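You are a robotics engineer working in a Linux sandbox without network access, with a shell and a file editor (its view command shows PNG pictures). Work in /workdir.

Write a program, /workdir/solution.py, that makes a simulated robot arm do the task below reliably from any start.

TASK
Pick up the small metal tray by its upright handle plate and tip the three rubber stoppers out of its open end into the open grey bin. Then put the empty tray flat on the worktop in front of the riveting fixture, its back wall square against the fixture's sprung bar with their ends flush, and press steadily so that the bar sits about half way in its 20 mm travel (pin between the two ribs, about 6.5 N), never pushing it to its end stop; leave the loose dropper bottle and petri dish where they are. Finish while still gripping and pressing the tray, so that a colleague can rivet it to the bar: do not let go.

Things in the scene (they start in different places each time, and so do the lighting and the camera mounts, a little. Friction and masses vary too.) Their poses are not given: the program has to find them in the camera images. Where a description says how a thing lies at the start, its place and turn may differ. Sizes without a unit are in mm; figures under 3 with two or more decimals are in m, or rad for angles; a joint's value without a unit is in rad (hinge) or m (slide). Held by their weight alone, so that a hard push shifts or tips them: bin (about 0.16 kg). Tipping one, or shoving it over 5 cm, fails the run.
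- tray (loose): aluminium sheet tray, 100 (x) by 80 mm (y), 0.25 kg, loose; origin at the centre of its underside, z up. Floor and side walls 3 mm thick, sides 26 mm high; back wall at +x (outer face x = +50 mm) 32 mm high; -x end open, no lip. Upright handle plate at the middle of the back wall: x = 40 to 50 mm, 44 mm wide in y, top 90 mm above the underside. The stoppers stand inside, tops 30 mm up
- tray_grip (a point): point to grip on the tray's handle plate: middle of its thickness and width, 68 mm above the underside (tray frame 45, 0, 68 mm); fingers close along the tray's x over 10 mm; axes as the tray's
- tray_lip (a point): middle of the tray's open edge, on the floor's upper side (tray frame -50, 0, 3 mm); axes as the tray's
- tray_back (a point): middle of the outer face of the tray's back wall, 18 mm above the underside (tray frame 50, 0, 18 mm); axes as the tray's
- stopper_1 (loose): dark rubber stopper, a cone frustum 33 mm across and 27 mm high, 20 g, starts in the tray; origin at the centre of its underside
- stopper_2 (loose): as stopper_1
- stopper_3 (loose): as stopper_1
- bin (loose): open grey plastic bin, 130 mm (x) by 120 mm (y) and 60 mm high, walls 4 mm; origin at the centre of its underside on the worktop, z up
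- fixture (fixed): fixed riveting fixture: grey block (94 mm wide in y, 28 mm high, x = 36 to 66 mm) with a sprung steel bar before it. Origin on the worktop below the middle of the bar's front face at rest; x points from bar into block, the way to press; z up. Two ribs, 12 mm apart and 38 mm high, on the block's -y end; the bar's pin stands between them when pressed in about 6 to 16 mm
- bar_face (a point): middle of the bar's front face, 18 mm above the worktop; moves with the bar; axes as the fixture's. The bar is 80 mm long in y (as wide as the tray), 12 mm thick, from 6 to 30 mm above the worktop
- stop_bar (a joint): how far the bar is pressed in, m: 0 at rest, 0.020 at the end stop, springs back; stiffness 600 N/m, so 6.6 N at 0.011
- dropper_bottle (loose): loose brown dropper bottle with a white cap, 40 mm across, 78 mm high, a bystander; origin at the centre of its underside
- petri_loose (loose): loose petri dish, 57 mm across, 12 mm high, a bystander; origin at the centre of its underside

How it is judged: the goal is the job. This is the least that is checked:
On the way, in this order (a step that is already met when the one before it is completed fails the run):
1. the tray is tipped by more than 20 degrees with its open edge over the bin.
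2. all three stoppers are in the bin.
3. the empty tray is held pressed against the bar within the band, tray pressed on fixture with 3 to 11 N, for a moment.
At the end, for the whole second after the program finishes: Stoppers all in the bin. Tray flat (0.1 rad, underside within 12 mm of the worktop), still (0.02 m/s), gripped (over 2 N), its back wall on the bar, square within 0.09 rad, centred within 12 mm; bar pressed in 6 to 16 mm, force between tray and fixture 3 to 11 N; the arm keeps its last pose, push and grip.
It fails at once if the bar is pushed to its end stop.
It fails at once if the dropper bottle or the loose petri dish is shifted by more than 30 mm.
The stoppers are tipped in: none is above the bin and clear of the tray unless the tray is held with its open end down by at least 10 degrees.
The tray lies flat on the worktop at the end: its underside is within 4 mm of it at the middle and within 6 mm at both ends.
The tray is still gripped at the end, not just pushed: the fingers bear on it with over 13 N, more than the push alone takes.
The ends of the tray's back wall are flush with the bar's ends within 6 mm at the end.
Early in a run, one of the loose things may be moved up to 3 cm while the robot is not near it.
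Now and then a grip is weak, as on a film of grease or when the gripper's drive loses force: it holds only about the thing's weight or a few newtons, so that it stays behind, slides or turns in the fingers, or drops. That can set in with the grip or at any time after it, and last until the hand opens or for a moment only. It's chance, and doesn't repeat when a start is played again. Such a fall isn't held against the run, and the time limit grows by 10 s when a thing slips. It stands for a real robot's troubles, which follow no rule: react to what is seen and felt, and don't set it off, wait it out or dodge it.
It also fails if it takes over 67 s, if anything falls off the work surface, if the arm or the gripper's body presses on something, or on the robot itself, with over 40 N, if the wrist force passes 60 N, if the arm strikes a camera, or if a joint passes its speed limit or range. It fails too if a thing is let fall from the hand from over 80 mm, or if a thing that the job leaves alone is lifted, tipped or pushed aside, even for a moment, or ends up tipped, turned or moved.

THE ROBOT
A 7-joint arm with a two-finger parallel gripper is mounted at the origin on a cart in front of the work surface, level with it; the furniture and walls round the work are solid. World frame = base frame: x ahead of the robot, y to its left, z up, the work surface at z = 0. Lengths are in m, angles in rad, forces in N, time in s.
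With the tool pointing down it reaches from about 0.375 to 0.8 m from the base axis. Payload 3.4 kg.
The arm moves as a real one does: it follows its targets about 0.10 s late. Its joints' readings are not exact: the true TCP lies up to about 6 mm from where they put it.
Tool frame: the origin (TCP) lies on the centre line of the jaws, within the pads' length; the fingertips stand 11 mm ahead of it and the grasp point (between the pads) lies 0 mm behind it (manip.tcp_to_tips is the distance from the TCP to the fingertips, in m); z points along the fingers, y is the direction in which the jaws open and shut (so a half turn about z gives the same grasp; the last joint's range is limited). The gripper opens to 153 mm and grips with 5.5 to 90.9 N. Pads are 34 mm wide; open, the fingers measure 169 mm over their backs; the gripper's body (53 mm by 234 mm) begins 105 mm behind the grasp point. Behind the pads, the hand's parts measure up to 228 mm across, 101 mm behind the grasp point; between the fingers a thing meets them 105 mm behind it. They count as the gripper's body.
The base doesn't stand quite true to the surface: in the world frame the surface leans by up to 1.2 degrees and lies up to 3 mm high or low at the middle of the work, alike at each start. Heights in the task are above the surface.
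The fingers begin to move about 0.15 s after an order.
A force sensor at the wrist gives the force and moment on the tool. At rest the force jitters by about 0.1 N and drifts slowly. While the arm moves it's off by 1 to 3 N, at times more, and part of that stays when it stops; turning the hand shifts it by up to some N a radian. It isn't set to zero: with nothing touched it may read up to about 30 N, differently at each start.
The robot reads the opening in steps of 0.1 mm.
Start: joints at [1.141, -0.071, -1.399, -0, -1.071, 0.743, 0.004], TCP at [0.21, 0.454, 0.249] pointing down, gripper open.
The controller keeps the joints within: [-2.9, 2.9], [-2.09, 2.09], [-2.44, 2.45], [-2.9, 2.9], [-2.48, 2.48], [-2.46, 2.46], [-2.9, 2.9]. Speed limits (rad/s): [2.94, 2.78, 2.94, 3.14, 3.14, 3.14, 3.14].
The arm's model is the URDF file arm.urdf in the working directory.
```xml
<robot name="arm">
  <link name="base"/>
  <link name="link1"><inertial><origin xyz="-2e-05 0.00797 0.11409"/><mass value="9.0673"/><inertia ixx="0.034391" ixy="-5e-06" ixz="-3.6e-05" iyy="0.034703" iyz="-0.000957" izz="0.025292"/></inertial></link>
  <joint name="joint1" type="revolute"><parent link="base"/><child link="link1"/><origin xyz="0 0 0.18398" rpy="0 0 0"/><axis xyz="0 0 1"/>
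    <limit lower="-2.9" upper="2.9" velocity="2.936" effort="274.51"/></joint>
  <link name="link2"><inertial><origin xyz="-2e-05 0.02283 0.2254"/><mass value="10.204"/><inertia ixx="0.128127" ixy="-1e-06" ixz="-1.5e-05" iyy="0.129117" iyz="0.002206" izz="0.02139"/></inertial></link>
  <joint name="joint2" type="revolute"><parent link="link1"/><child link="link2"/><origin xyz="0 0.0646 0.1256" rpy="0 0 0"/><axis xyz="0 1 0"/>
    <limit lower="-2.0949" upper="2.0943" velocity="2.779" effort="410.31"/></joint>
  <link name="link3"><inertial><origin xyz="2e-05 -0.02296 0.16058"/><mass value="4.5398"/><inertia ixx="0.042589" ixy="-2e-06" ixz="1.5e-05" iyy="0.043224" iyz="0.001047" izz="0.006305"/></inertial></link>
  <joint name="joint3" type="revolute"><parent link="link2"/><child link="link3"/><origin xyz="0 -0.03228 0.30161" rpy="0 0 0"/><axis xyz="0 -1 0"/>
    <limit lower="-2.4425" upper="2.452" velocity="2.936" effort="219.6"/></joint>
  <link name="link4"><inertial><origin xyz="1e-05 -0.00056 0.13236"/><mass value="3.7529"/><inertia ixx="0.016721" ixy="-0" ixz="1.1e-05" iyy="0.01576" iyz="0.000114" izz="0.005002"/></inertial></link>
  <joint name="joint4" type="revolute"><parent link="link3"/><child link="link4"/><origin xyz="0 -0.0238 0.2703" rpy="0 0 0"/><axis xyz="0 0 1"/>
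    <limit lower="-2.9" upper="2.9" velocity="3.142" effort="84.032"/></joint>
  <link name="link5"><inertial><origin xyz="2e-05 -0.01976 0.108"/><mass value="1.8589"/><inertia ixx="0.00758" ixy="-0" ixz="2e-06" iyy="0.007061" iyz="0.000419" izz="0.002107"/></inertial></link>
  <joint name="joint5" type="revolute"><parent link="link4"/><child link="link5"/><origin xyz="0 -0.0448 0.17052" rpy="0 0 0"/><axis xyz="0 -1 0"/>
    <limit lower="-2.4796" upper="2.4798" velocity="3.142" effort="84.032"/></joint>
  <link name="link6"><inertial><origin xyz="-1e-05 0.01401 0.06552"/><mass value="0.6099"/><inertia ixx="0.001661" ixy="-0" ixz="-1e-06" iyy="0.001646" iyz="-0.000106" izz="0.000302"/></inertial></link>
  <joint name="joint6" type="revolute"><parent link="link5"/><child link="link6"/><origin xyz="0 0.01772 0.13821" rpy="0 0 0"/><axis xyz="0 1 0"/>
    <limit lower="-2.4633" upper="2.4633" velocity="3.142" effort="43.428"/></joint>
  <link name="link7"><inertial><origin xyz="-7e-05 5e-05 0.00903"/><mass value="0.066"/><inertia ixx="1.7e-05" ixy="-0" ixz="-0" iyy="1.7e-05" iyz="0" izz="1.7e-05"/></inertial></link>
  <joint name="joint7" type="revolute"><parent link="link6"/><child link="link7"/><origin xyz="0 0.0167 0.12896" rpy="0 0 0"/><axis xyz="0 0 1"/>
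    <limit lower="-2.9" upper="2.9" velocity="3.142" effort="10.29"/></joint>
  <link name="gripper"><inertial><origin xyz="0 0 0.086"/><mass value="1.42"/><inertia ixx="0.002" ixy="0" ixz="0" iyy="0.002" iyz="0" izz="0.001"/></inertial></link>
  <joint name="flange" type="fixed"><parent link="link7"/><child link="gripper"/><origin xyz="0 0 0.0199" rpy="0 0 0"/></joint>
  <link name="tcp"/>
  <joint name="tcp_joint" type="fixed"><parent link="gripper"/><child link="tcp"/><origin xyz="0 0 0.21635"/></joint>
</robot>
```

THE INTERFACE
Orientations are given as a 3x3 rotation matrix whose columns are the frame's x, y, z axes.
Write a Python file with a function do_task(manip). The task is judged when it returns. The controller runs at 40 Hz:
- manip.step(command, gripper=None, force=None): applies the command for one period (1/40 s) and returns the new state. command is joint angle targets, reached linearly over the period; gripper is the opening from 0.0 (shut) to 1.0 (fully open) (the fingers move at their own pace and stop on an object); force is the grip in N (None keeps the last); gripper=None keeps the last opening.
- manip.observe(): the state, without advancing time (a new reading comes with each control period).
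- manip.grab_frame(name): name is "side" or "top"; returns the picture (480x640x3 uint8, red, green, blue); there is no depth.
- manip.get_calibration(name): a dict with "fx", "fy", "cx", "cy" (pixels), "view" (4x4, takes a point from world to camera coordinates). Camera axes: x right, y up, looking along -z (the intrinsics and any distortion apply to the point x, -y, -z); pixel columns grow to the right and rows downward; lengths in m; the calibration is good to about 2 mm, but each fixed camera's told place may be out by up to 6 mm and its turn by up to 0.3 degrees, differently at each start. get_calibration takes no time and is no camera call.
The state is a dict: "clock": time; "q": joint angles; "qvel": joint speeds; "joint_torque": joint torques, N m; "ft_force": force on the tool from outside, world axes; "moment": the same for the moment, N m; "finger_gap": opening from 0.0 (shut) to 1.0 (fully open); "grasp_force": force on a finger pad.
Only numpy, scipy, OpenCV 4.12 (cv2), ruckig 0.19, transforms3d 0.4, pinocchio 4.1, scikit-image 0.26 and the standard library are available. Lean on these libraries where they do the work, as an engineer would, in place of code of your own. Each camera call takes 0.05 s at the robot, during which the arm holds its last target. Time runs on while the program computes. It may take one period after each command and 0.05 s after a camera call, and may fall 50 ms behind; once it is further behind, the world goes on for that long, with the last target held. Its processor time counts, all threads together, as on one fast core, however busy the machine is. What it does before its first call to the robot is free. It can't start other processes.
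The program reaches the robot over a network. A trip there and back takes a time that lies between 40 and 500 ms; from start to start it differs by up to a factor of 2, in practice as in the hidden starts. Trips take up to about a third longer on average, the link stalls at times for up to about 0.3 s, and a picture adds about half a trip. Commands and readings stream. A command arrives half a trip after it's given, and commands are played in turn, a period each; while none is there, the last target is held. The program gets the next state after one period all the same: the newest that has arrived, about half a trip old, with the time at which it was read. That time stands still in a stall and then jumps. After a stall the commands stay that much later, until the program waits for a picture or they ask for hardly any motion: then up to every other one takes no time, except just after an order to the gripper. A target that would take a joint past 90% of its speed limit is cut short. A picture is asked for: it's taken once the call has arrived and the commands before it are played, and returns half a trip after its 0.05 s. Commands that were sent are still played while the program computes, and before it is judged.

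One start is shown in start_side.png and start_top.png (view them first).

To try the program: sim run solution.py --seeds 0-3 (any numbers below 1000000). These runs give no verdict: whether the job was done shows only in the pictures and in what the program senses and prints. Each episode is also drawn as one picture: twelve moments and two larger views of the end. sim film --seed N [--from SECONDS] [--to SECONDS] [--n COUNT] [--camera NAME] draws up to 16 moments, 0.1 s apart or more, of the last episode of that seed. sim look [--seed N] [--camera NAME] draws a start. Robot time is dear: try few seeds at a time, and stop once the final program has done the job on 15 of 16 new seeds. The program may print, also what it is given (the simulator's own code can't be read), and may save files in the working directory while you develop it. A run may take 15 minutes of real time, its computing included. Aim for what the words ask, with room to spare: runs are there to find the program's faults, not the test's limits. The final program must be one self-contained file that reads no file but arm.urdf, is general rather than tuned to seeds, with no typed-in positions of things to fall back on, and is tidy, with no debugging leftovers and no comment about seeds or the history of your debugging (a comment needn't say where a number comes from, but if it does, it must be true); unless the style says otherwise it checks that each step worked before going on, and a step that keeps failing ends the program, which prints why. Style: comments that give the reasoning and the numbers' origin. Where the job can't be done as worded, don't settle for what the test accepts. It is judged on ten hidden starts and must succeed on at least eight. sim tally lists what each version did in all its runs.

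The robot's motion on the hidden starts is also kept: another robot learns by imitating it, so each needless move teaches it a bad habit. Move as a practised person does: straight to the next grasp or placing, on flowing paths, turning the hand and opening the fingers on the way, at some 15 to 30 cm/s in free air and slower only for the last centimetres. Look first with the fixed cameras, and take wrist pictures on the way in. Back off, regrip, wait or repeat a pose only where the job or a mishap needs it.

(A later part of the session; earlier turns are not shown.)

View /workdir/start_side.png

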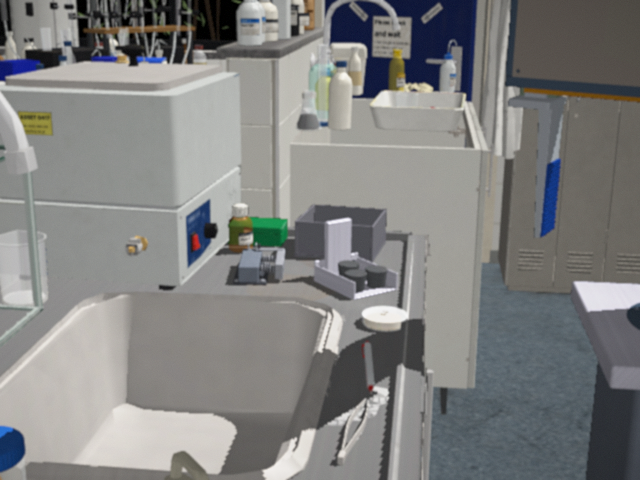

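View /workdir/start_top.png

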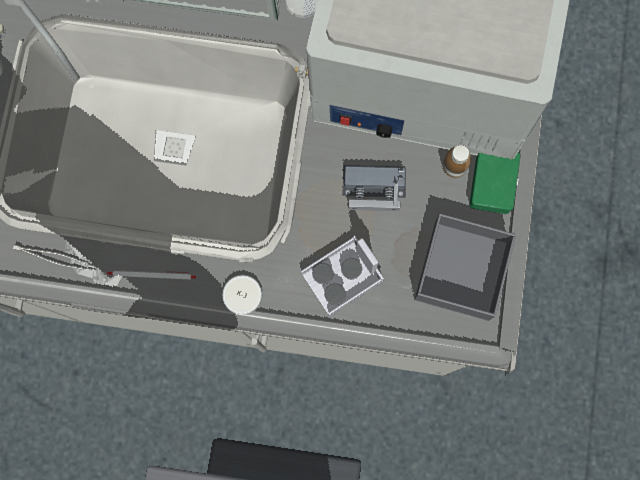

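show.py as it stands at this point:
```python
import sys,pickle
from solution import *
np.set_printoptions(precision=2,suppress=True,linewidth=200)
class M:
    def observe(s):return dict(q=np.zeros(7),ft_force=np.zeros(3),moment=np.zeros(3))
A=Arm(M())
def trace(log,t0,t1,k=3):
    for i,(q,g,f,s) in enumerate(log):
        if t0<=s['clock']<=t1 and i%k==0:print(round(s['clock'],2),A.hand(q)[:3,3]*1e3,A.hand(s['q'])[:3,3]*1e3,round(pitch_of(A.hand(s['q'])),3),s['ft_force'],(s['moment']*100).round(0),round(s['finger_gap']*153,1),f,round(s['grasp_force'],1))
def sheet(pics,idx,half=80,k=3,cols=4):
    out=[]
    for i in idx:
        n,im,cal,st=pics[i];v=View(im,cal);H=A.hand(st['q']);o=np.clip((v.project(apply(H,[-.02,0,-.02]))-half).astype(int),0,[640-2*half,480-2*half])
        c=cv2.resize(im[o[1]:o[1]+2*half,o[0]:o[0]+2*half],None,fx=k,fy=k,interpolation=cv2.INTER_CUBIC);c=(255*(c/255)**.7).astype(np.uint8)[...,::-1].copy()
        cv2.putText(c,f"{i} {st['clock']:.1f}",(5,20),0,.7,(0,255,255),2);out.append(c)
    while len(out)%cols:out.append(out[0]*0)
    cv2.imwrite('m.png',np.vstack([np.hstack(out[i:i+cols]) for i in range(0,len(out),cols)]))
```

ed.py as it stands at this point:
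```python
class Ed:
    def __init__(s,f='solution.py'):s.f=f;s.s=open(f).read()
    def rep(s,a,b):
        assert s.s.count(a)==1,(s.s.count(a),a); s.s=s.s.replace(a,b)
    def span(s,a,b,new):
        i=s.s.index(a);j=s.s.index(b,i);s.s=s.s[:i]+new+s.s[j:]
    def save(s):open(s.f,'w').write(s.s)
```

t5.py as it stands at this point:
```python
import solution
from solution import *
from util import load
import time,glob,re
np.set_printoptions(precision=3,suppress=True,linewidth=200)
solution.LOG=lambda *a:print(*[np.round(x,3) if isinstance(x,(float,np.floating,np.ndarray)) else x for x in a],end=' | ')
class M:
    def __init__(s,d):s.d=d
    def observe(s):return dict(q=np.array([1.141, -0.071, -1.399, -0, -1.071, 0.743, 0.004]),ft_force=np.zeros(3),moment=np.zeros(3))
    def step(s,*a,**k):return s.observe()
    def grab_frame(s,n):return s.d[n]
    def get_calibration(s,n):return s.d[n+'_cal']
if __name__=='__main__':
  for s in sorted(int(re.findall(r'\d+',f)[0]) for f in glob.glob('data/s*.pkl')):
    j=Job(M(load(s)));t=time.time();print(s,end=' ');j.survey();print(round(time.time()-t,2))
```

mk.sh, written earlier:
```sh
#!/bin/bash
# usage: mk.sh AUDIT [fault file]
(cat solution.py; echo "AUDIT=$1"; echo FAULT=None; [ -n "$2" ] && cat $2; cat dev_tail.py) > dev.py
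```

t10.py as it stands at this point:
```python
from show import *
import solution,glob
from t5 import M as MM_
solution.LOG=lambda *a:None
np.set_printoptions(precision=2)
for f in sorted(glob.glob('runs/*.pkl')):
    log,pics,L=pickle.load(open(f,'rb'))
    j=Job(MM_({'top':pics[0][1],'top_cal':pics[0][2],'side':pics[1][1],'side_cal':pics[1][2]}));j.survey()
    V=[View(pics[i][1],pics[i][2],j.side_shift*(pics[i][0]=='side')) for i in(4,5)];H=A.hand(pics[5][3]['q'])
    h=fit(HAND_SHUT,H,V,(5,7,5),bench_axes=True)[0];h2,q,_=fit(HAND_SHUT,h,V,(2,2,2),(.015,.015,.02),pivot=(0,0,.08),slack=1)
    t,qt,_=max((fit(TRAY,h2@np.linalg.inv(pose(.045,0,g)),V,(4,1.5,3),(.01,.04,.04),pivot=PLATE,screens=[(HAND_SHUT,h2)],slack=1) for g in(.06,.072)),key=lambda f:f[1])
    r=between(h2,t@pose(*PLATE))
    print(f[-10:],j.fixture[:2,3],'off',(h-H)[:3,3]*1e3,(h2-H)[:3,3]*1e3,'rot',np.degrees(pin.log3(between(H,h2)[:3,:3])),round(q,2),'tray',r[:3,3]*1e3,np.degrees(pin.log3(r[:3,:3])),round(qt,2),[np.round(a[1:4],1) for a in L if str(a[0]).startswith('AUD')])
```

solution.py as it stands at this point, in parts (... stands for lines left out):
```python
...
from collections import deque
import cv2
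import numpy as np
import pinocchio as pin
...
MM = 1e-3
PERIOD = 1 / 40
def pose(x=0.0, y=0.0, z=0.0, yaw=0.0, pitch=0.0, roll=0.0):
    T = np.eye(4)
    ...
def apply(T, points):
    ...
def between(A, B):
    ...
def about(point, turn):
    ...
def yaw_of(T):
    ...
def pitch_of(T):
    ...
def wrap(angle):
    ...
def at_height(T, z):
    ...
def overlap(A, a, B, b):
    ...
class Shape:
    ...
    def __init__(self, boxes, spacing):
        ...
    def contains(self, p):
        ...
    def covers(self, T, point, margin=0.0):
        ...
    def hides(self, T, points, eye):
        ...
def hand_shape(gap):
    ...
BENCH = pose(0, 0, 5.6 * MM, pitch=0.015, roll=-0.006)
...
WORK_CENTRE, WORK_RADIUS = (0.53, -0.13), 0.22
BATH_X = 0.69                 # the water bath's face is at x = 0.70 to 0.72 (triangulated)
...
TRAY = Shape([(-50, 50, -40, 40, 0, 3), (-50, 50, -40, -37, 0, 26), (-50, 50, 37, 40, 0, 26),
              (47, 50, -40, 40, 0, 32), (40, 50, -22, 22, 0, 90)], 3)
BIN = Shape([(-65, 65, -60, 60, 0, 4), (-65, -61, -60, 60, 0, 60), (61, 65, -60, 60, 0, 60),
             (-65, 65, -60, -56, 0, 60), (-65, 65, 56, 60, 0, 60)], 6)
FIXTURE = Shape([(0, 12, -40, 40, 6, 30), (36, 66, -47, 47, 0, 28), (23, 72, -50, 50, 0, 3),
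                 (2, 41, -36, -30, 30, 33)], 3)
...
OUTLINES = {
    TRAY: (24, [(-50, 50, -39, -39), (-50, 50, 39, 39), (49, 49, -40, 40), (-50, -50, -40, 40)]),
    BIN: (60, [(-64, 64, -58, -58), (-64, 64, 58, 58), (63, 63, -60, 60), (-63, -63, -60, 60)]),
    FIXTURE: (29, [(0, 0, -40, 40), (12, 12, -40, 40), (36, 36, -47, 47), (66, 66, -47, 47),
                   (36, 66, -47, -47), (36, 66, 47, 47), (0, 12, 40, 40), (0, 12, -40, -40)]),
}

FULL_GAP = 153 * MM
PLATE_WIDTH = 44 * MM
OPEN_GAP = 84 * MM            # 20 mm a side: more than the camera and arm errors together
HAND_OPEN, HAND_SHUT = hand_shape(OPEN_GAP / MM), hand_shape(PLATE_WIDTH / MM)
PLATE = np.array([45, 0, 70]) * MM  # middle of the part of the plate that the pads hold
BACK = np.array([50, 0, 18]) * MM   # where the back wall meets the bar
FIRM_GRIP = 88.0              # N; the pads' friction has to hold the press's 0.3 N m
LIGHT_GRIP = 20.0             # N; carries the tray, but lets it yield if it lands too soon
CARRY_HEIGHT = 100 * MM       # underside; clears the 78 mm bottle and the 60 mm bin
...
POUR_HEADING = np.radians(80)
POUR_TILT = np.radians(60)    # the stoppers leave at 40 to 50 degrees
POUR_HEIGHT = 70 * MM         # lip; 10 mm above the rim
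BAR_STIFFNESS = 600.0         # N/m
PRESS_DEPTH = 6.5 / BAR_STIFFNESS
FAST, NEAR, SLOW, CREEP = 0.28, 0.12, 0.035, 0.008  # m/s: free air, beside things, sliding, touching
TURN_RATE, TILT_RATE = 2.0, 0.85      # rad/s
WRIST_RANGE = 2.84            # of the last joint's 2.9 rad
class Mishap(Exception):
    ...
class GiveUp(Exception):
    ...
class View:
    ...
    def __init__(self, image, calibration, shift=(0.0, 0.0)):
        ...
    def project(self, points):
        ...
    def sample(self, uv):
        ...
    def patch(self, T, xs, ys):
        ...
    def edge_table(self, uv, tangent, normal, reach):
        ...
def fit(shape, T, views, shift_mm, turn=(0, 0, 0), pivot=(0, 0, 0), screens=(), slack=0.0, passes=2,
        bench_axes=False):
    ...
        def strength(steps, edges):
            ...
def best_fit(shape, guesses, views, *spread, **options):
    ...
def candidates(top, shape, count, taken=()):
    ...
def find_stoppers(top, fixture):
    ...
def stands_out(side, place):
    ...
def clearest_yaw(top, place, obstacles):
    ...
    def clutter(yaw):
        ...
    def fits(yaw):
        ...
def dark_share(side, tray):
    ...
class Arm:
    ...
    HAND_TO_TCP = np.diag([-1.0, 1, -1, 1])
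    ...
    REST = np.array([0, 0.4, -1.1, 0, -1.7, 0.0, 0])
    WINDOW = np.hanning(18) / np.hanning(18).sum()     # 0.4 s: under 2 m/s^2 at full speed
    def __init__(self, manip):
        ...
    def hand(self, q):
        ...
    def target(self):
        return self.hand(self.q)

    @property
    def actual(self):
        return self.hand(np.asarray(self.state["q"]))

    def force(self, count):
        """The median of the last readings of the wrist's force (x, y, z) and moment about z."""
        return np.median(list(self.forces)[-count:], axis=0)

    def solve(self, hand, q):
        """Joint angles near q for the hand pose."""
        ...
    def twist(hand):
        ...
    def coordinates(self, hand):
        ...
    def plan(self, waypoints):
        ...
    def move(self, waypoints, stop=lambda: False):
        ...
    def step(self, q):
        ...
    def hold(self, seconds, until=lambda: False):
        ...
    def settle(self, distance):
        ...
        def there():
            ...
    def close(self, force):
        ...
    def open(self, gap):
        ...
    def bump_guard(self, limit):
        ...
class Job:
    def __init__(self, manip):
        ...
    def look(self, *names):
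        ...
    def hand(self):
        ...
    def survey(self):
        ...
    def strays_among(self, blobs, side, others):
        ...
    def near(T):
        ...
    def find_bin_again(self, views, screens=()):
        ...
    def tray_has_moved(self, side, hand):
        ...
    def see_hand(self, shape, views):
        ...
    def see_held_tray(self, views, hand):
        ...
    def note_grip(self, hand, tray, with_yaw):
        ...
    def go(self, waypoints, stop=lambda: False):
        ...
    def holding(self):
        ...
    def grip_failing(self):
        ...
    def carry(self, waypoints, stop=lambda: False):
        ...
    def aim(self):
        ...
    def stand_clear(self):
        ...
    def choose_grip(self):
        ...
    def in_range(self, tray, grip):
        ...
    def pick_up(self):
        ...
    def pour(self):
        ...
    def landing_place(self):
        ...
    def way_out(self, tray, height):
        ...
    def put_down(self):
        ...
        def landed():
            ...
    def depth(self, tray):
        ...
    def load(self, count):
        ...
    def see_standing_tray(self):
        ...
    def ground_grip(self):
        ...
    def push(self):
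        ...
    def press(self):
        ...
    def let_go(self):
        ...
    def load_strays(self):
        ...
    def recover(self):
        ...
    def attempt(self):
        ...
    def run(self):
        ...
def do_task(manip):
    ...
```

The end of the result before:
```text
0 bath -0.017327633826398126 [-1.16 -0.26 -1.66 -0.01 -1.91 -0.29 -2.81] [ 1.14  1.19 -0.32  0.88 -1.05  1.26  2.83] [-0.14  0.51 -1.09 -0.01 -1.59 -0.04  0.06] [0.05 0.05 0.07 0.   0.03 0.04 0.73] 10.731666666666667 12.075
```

```bash
cd /workdir; ./mk.sh 1; sim run dev.py --seeds 12-13; python - <<'E'
from show import *
import glob
out=[]
for f in sorted(glob.glob('runs/*.pkl'))[-2:]:
    log,pics,L=pickle.load(open(f,'rb'));r=[]
    for i in(7,9):
        n,im,cal,st=pics[i];v=View(im,cal);c=cv2.resize(im[100:400,200:500],None,fx=3,fy=3,interpolation=cv2.INTER_CUBIC)[...,::-1].copy()
        pin.forwardKinematics(A.model,A.data,st['q'])
        for k in(3,4,5,6,7):
            u=(v.project(apply(np.linalg.inv(BENCH),A.data.oMi[k].translation))-[200,100])*3;cv2.circle(c,tuple(u.astype(int)),4,(0,0,255),-1);cv2.putText(c,str(k),tuple(u.astype(int)),0,1,(0,0,255),2)
        r.append(c)
    out.append(np.hstack(r))
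cv2.imwrite('m.png',np.vstack(out))
E
```

View /workdir/m.png

```text
seed 12: ran (20.21 s, 0.87 s of it while the program computed)
  peaks (forces smoothed over 0.04 s; joint_speed as a share of its limit): {'wrist_N': 16.14, 'joint_speed': 0.69}
  printed:
     0.23 survey 0.638 [ 0.512 -0.078] 1.432 [ 0.484 -0.263] [ 0.599 -0.088] -0.129
     0.23 stray? 0.662 [0.361 0.051] False -0.003
     0.23 stoppers 3 0 [] [0.93, 0.93, 0.88, 0.66]
     3.33 hand 0.488 [ 0.029  0.    -1.296] [ 0.029  0.    -1.296]
     3.33 moved? 0.543 0.547 [ 0.767 -4.45 ]
     3.33 bin 0.632 [ 0.471 -0.253] 3.035
     5.43 hand 0.493 [ 0.331 -0.     1.735] [ 0.36  -0.     0.439]
     5.43 held 0.567 0.472 [ 0.553  1.63  -0.021] 0.014 0.014 yaw 0.029
     8.29 hand 0.456 [-2.758  3.725  2.761] [-2.729  3.725  1.465]
     8.29 held 0.552 0.503 [-4.357 -0.663  0.91 ] 0.006 -1.038 yaw 0.028
     8.29 bin [ 0.473 -0.253] 3.029
    12.22 touch 0.172 1.74
    12.47 hand 0.495 [-2.69   0.     1.226] [-2.661  3.725 -0.07 ]
    12.47 held 0.542 0.411 [-0.242  0.237  0.757] 0.021 0.02 yaw -0.004
    12.47 dark 0.0 depth -0.014
    14.12 pushed 1.6 0.0 0.723 12.605
    14.37 hand 0.469 [-0.53  -0.     1.008] [-3.191  3.725 -0.289]
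    14.37 held 0.475 0.413 [ 1.272 -0.084 -0.012] 0.02 0.024 yaw -0.0
    14.52 press 10.706 10.702 [ 5.958e+00  2.237e+00 -4.000e-03] 0.024
    Holding the tray on the bar: 10.7 mm in, 6.0 N.
    14.52 finished True
    15.38 hand 0.487 [ 0.833 -0.     0.981] [-2.358  3.725 -0.315]
    15.38 held 0.5 0.412 [-1.223 -0.088  1.245] -0.005 0.018 yaw -0.009
    15.38 after [ 5.912e+00  2.330e+00 -3.000e-03] 10.616 0.018
    18.82 AUDIT depth,lateral,yaw 10.135 1.051 -0.148 0.615 in bin 2
    runs/r1799222125989987682.pkl
seed 13: ran (37.37 s, 1.57 s of it while the program computed)
  peaks (forces smoothed over 0.04 s; joint_speed as a share of its limit): {'wrist_N': 13.1, 'joint_speed': 0.69}
  printed:
     0.22 survey 0.583 [ 0.495 -0.078] 2.84 [ 0.51  -0.271] [ 0.56  -0.131] -0.094
     0.22 stoppers 3 0 [] [0.94, 0.94, 0.94, 0.64]
     3.30 hand 0.487 [ 1.882 -0.    -2.693] [ 1.882 -0.    -2.693]
     3.30 moved? 0.524 0.523 [0.721 1.077]
     3.30 bin 0.587 [ 0.503 -0.301] -0.101
    Trying again: the grip is failing.
     7.66 bin 0.687 [ 0.504 -0.298] -0.148
     7.66 survey 0.566 [ 0.495 -0.074] 2.843 [ 0.504 -0.298] [ 0.56  -0.131] -0.094
     7.66 stoppers 3 0 [] [0.94, 0.94, 0.93, 0.61]
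     9.46 hand 0.489 [-0.158 -0.     0.001] [ 1.724 -0.    -2.693]
     9.46 moved? 0.516 0.526 [0.823 1.238]
     9.46 bin 0.601 [ 0.504 -0.302] -0.133
    11.55 hand 0.478 [ 1.202 -0.     1.924] [ 2.926 -0.    -0.768]
    11.55 held 0.561 0.489 [-2.826 -0.018 -1.942] 0.002 0.005 yaw -0.025
    14.67 hand 0.48 [ 4.23  -8.585 -1.615] [ 5.953 -8.585 -4.308]
    14.67 held 0.562 0.474 [ 3.235  4.495 -7.764] -0.0 -1.044 yaw -0.04
    Trying again: the tray has slipped in the fingers.
    21.43 bin 0.668 [ 0.504 -0.298] -0.151
    21.43 survey 0.613 [ 0.49  -0.117] 0.048 [ 0.504 -0.298] [ 0.56  -0.131] -0.094
    21.43 stoppers 0 2 [] [0.82, 0.77, 0.69, 0.63]
    23.49 hand 0.523 [ 1.315 -0.    -0.97 ] [ 3.039 -8.585 -3.663]
    23.49 moved? 0.577 0.589 [ 0.886 -3.448]
    25.52 hand 0.537 [ 1.457 -0.     1.119] [ 4.496 -8.585 -2.544]
    25.52 held 0.469 0.369 [ 7.76  -0.066 -4.023] 0.04 0.036 yaw 0.059
    26.92 touch 0.698 1.768
    27.16 hand 0.465 [-0.228 -0.    -0.367] [ 2.811 -8.585 -4.029]
    27.16 held 0.436 0.383 [-2.227  0.272 -3.645] 0.058 0.056 yaw 0.057
    27.16 dark 0.0 depth -0.015
    29.23 pushed 2.075 -0.042 1.819 9.835
    29.48 hand 0.44 [-0.188  0.    -0.302] [ 2.622 -8.585 -3.964]
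    29.48 held 0.438 0.383 [ 0.601  0.406 -3.664] 0.018 0.024 yaw 0.103
    29.62 press 5.734 6.061 [ 8.892  1.775 -0.141] 0.024
    Trying again: a push of 8.9 N does not go with a depth of 6 mm.
    32.70 bin 0.667 [ 0.504 -0.298] -0.152
    32.70 survey 0.595 [ 0.501 -0.113] -0.074 [ 0.504 -0.298] [ 0.56  -0.131] -0.094
    32.70 stoppers 0 2 [] [0.82, 0.77, 0.68, 0.65, 0.63]
    34.60 hand 0.505 [ 0.96  -0.    -0.818] [ 3.582 -8.585 -4.48 ]
    34.60 moved? 0.55 0.549 [0.631 0.762]
    Stopping dev time limit
    36.02 finished False
    runs/r1799222151606835784.pkl
seed 12 drawn, picture: /workdir/pics/film_34_12.png
seed 13 drawn, picture: /workdir/pics/film_34_13.png
2 run
```

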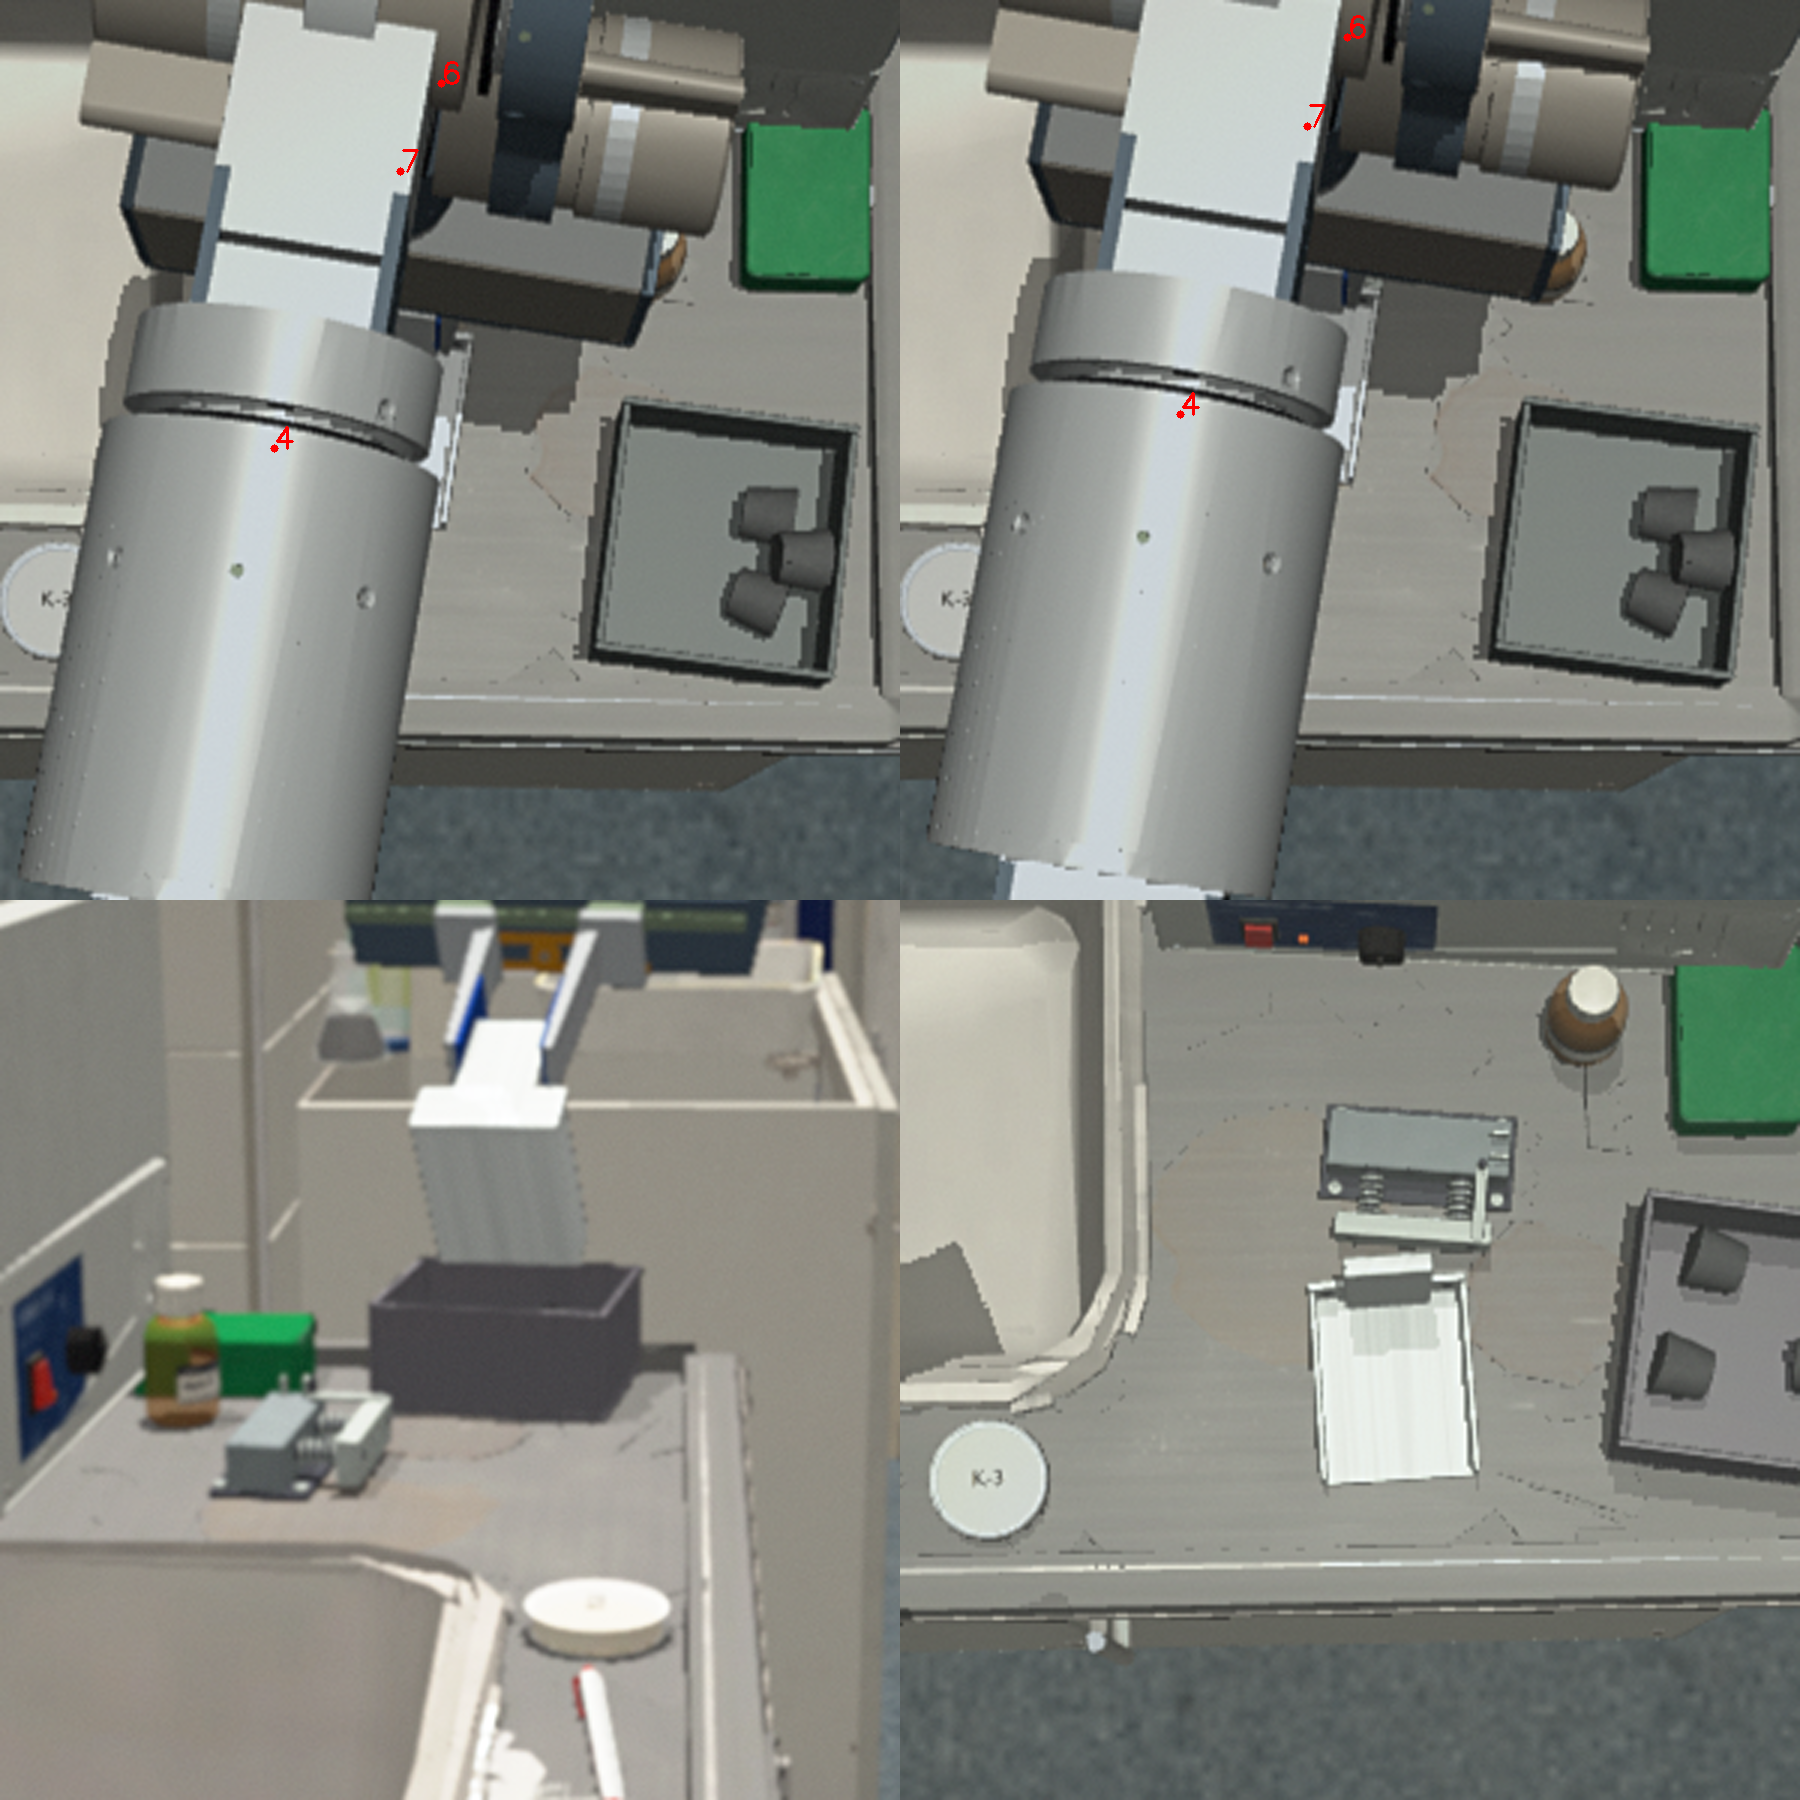

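```bash
cd /workdir; python - <<'E'
from ed import *
e=Ed()
e.rep('''FULL_GAP = 153''','''# Boxes round the arm's links, by joint number, generous enough to cover them in the top picture.
LINKS = {3: Shape([(-53, 53, -77, 29, 0, 318)], 99), 4: Shape([(-45, 45, -33, 33, 0, 170)], 99),
         5: Shape([(-68, 68, -85, 130, -65, 65), (-52, 52, -95, 55, 60, 192)], 99),
         6: Shape([(-42, 42, -26, 60, 0, 150)], 99)}

FULL_GAP = 153''')
e.rep('''    def force(self, count):''','''    def links(self, offset):
        """The (shape, pose) pairs of the links that may be in a camera's way."""
        pin.forwardKinematics(self.model, self.data, np.asarray(self.state["q"]))
        return [(shape, pose(*offset) @ between(BENCH, self.data.oMi[i].homogeneous)) for i, shape in LINKS.items()]

    def force(self, count):''')
e.save()
E
cat > t11.py <<'E'
from show import *
import solution,glob,t1
from t5 import M as MM_
solution.LOG=lambda *a:None
fs=sorted(glob.glob('runs/*.pkl'))[-2:];out=[]
for f,idx in zip(fs,([4,5,7],[7,8,15,16])):
    log,pics,L=pickle.load(open(f,'rb'));print([(i,p[0],round(p[3]['clock'],1)) for i,p in enumerate(pics)])
    j=Job(MM_({'top':pics[0][1],'top_cal':pics[0][2],'side':pics[1][1],'side_cal':pics[1][2]}));j.survey()
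    off=np.array([[-2.7,3.7,1.4],[5.9,-8.6,-4.3]][fs.index(f)])*MM
    if f==fs[1]: trace(log,4.3,5.8,2);idx=[7,8,14]
    for i in idx:
        n,im,cal,st=pics[i];v=View(im,cal,j.side_shift*(n=='side'));H=pose(*off)@A.hand(st['q']);A.state=st
        o=np.clip((v.project(apply(H,[0,0,.07]))-105).astype(int),0,[430,270]);im=im.copy()
        if n=='top':
            X,Y=np.meshgrid(np.arange(.3,.8,.004),np.arange(-.4,.1,.004));P=np.c_[X.ravel(),Y.ravel(),X.ravel()*0];h=np.any([s.hides(T,P,v.eye) for s,T in A.links(off*[1,0,1])],0)
            for u in v.project(P[h]).astype(int):
                if 0<=u[1]<480 and u[0]<640:im[u[1],u[0]]=(0,200,0)
        c=cv2.resize(im[o[1]:o[1]+210,o[0]:o[0]+210],None,fx=3,fy=3,interpolation=cv2.INTER_CUBIC);t1.draw(v,HAND_SHUT,H,c,0,3,o);out.append(c[...,::-1])
cv2.imwrite('m.png',np.vstack([np.hstack(out[:3]),np.hstack(out[3:])]))
E
python t11.py
```

View /workdir/m.png

```text
[(0, 'top', 0.1), (1, 'side', 0.2), (2, 'side', 3.3), (3, 'side', 5.4), (4, 'side', 8.2), (5, 'top', 8.3), (6, 'side', 12.3), (7, 'top', 12.5), (8, 'side', 14.2), (9, 'top', 14.4), (10, 'side', 15.2), (11, 'top', 15.4), (12, 'top', 18.7), (13, 'side', 18.8)]
[(0, 'top', 0.1), (1, 'side', 0.2), (2, 'side', 3.3), (3, 'top', 7.5), (4, 'side', 7.7), (5, 'side', 9.5), (6, 'side', 11.6), (7, 'side', 14.5), (8, 'top', 14.7), (9, 'top', 21.3), (10, 'side', 21.4), (11, 'side', 23.5), (12, 'side', 25.5), (13, 'side', 27.0), (14, 'top', 27.2), (15, 'side', 29.4), (16, 'top', 29.5), (17, 'top', 32.6), (18, 'side', 32.7), (19, 'side', 34.6)]
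4.33 [450.025 -64.784  62.696] [449.073 -64.62   61.901] 0.003 [-0.041 14.826  4.083] [ -3. -15.  41.] 84.0 88.0 0.0
4.38 [450.025 -64.784  62.696] [449.582 -64.69   62.151] 0.001 [-0.356 14.646  3.756] [ -2. -14.  42.] 84.0 88.0 0.0
4.42 [450.025 -64.784  62.696] [449.887 -64.735  62.404] 0.001 [-0.232 14.593  4.157] [ -2. -14.  41.] 84.0 88.0 0.0
4.47 [450.025 -64.784  62.696] [450.179 -64.77   62.684] 0.0 [-0.293 14.496  3.977] [ -2. -14.  41.] 79.2 88.0 0.0
4.53 [450.025 -64.784  62.696] [450.345 -64.795  62.871] -0.0 [-0.364 14.816  3.921] [ -3. -13.  42.] 70.2 88.0 0.0
4.58 [450.025 -64.784  62.696] [450.395 -64.801  62.961] -0.001 [-0.349 14.859  4.13 ] [ -3. -14.  42.] 59.9 88.0 0.0
4.62 [450.025 -64.784  62.696] [450.304 -64.924  63.016] -0.001 [-6.101  7.402  5.171] [-114.   74.   43.] 49.1 88.0 1.3
4.67 [450.025 -64.784  62.696] [450.376 -64.858  63.017] -0.001 [-1.096 15.166  3.665] [-7.  1. 38.] 43.4 88.0 88.0
4.72 [450.025 -64.784  62.723] [450.375 -64.849  63.015] -0.001 [-1.177 15.067  3.541] [-8. -0. 39.] 43.3 88.0 88.0
4.78 [450.025 -64.784  63.222] [450.378 -64.856  63.017] -0.001 [-1.183 15.107  3.376] [-7.  1. 41.] 43.3 88.0 88.0
4.83 [450.023 -64.784  65.201] [450.371 -64.856  63.016] -0.001 [-1.088 14.975  3.56 ] [-8.  2. 40.] 43.3 88.0 88.0
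4.88 [450.021 -64.783  68.807] [450.387 -64.873  63.045] -0.001 [-1.165 14.285  2.43 ] [-27.  -2.  36.] 43.8 88.0 24.5
4.92 [450.02  -64.783  70.838] [450.411 -64.88   63.443] -0.001 [-0.309 13.855  1.788] [-35. -11.  36.] 43.9 88.0 17.3
4.97 [450.02  -64.783  70.838] [449.644 -64.773  65.048] 0.001 [-0.982 15.063 -0.268] [ 4.  2. 40.] 43.4 8.0 88.1
5.03 [450.02  -64.783  70.726] [449.298 -64.746  67.737] 0.002 [-1.394 14.675  0.975] [-2.  3. 42.] 43.9 8.0 8.0
5.08 [450.019 -64.783  70.297] [450.337 -64.908  70.255] -0.001 [-0.559 14.357  1.553] [-3. -1. 41.] 43.9 8.0 8.0
5.12 [450.019 -64.783  69.333] [451.616 -65.083  71.699] -0.004 [ 0.306 14.654  1.424] [ -2. -13.  42.] 43.9 8.0 8.0
5.17 [450.019 -64.783  67.838] [451.868 -65.117  71.954] -0.004 [ 0.078 14.975  0.808] [ -2. -11.  42.] 43.9 8.0 8.0
5.22 [450.019 -64.783  66.094] [451.439 -65.057  71.554] -0.003 [ 0.047 14.896  1.505] [ -4. -24.  44.] 43.9 8.0 8.0
5.28 [450.019 -64.783  64.509] [450.687 -64.936  70.5  ] -0.002 [-1.718 16.657  4.272] [23. 14. 44.] 43.9 8.0 8.0
5.33 [450.019 -64.783  63.411] [449.86  -64.794  68.773] 0.0 [-2.06  15.716  4.051] [12. 22. 41.] 43.9 8.0 8.0
5.38 [450.02  -64.783  62.874] [449.595 -64.742  66.627] 0.001 [-1.564 15.268  3.405] [ 6. 15. 40.] 43.9 8.0 8.0
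5.42 [450.02  -64.783  62.711] [449.229 -64.597  64.562] 0.002 [-3.149 20.09  15.351] [86.  6. 40.] 44.0 8.0 7.9
5.47 [450.02  -64.783  62.711] [449.252 -64.579  63.361] 0.002 [-1.423 15.202 16.36 ] [-9. 15. 40.] 44.0 8.0 8.0
5.53 [450.02  -64.783  62.711] [449.281 -64.586  62.986] 0.002 [-1.552 14.669 16.908] [-16.  24.  42.] 44.0 8.0 8.0
5.58 [450.02  -64.783  62.711] [449.277 -64.588  62.977] 0.002 [-1.745 14.695 17.057] [-15.  26.  39.] 44.0 8.0 8.0
5.62 [450.02  -64.783  62.711] [449.28  -64.582  62.978] 0.002 [-1.86  14.641 17.05 ] [-15.  29.  40.] 44.0 8.0 8.0
5.67 [450.02  -64.783  62.711] [449.464 -64.589  62.856] 0.001 [-1.16  14.88   2.916] [ 1. -5. 42.] 45.6 8.0 0.0
5.73 [450.02  -64.783  62.711] [450.066 -64.671  62.74 ] -0.0 [ 0.024 14.77   4.016] [ -4. -17.  43.] 54.5 8.0 0.0
5.78 [450.02  -64.783  62.711] [450.058 -64.672  62.666] -0.0 [-0.265 14.98   4.024] [ -3. -13.  42.] 62.8 8.0 0.0
```

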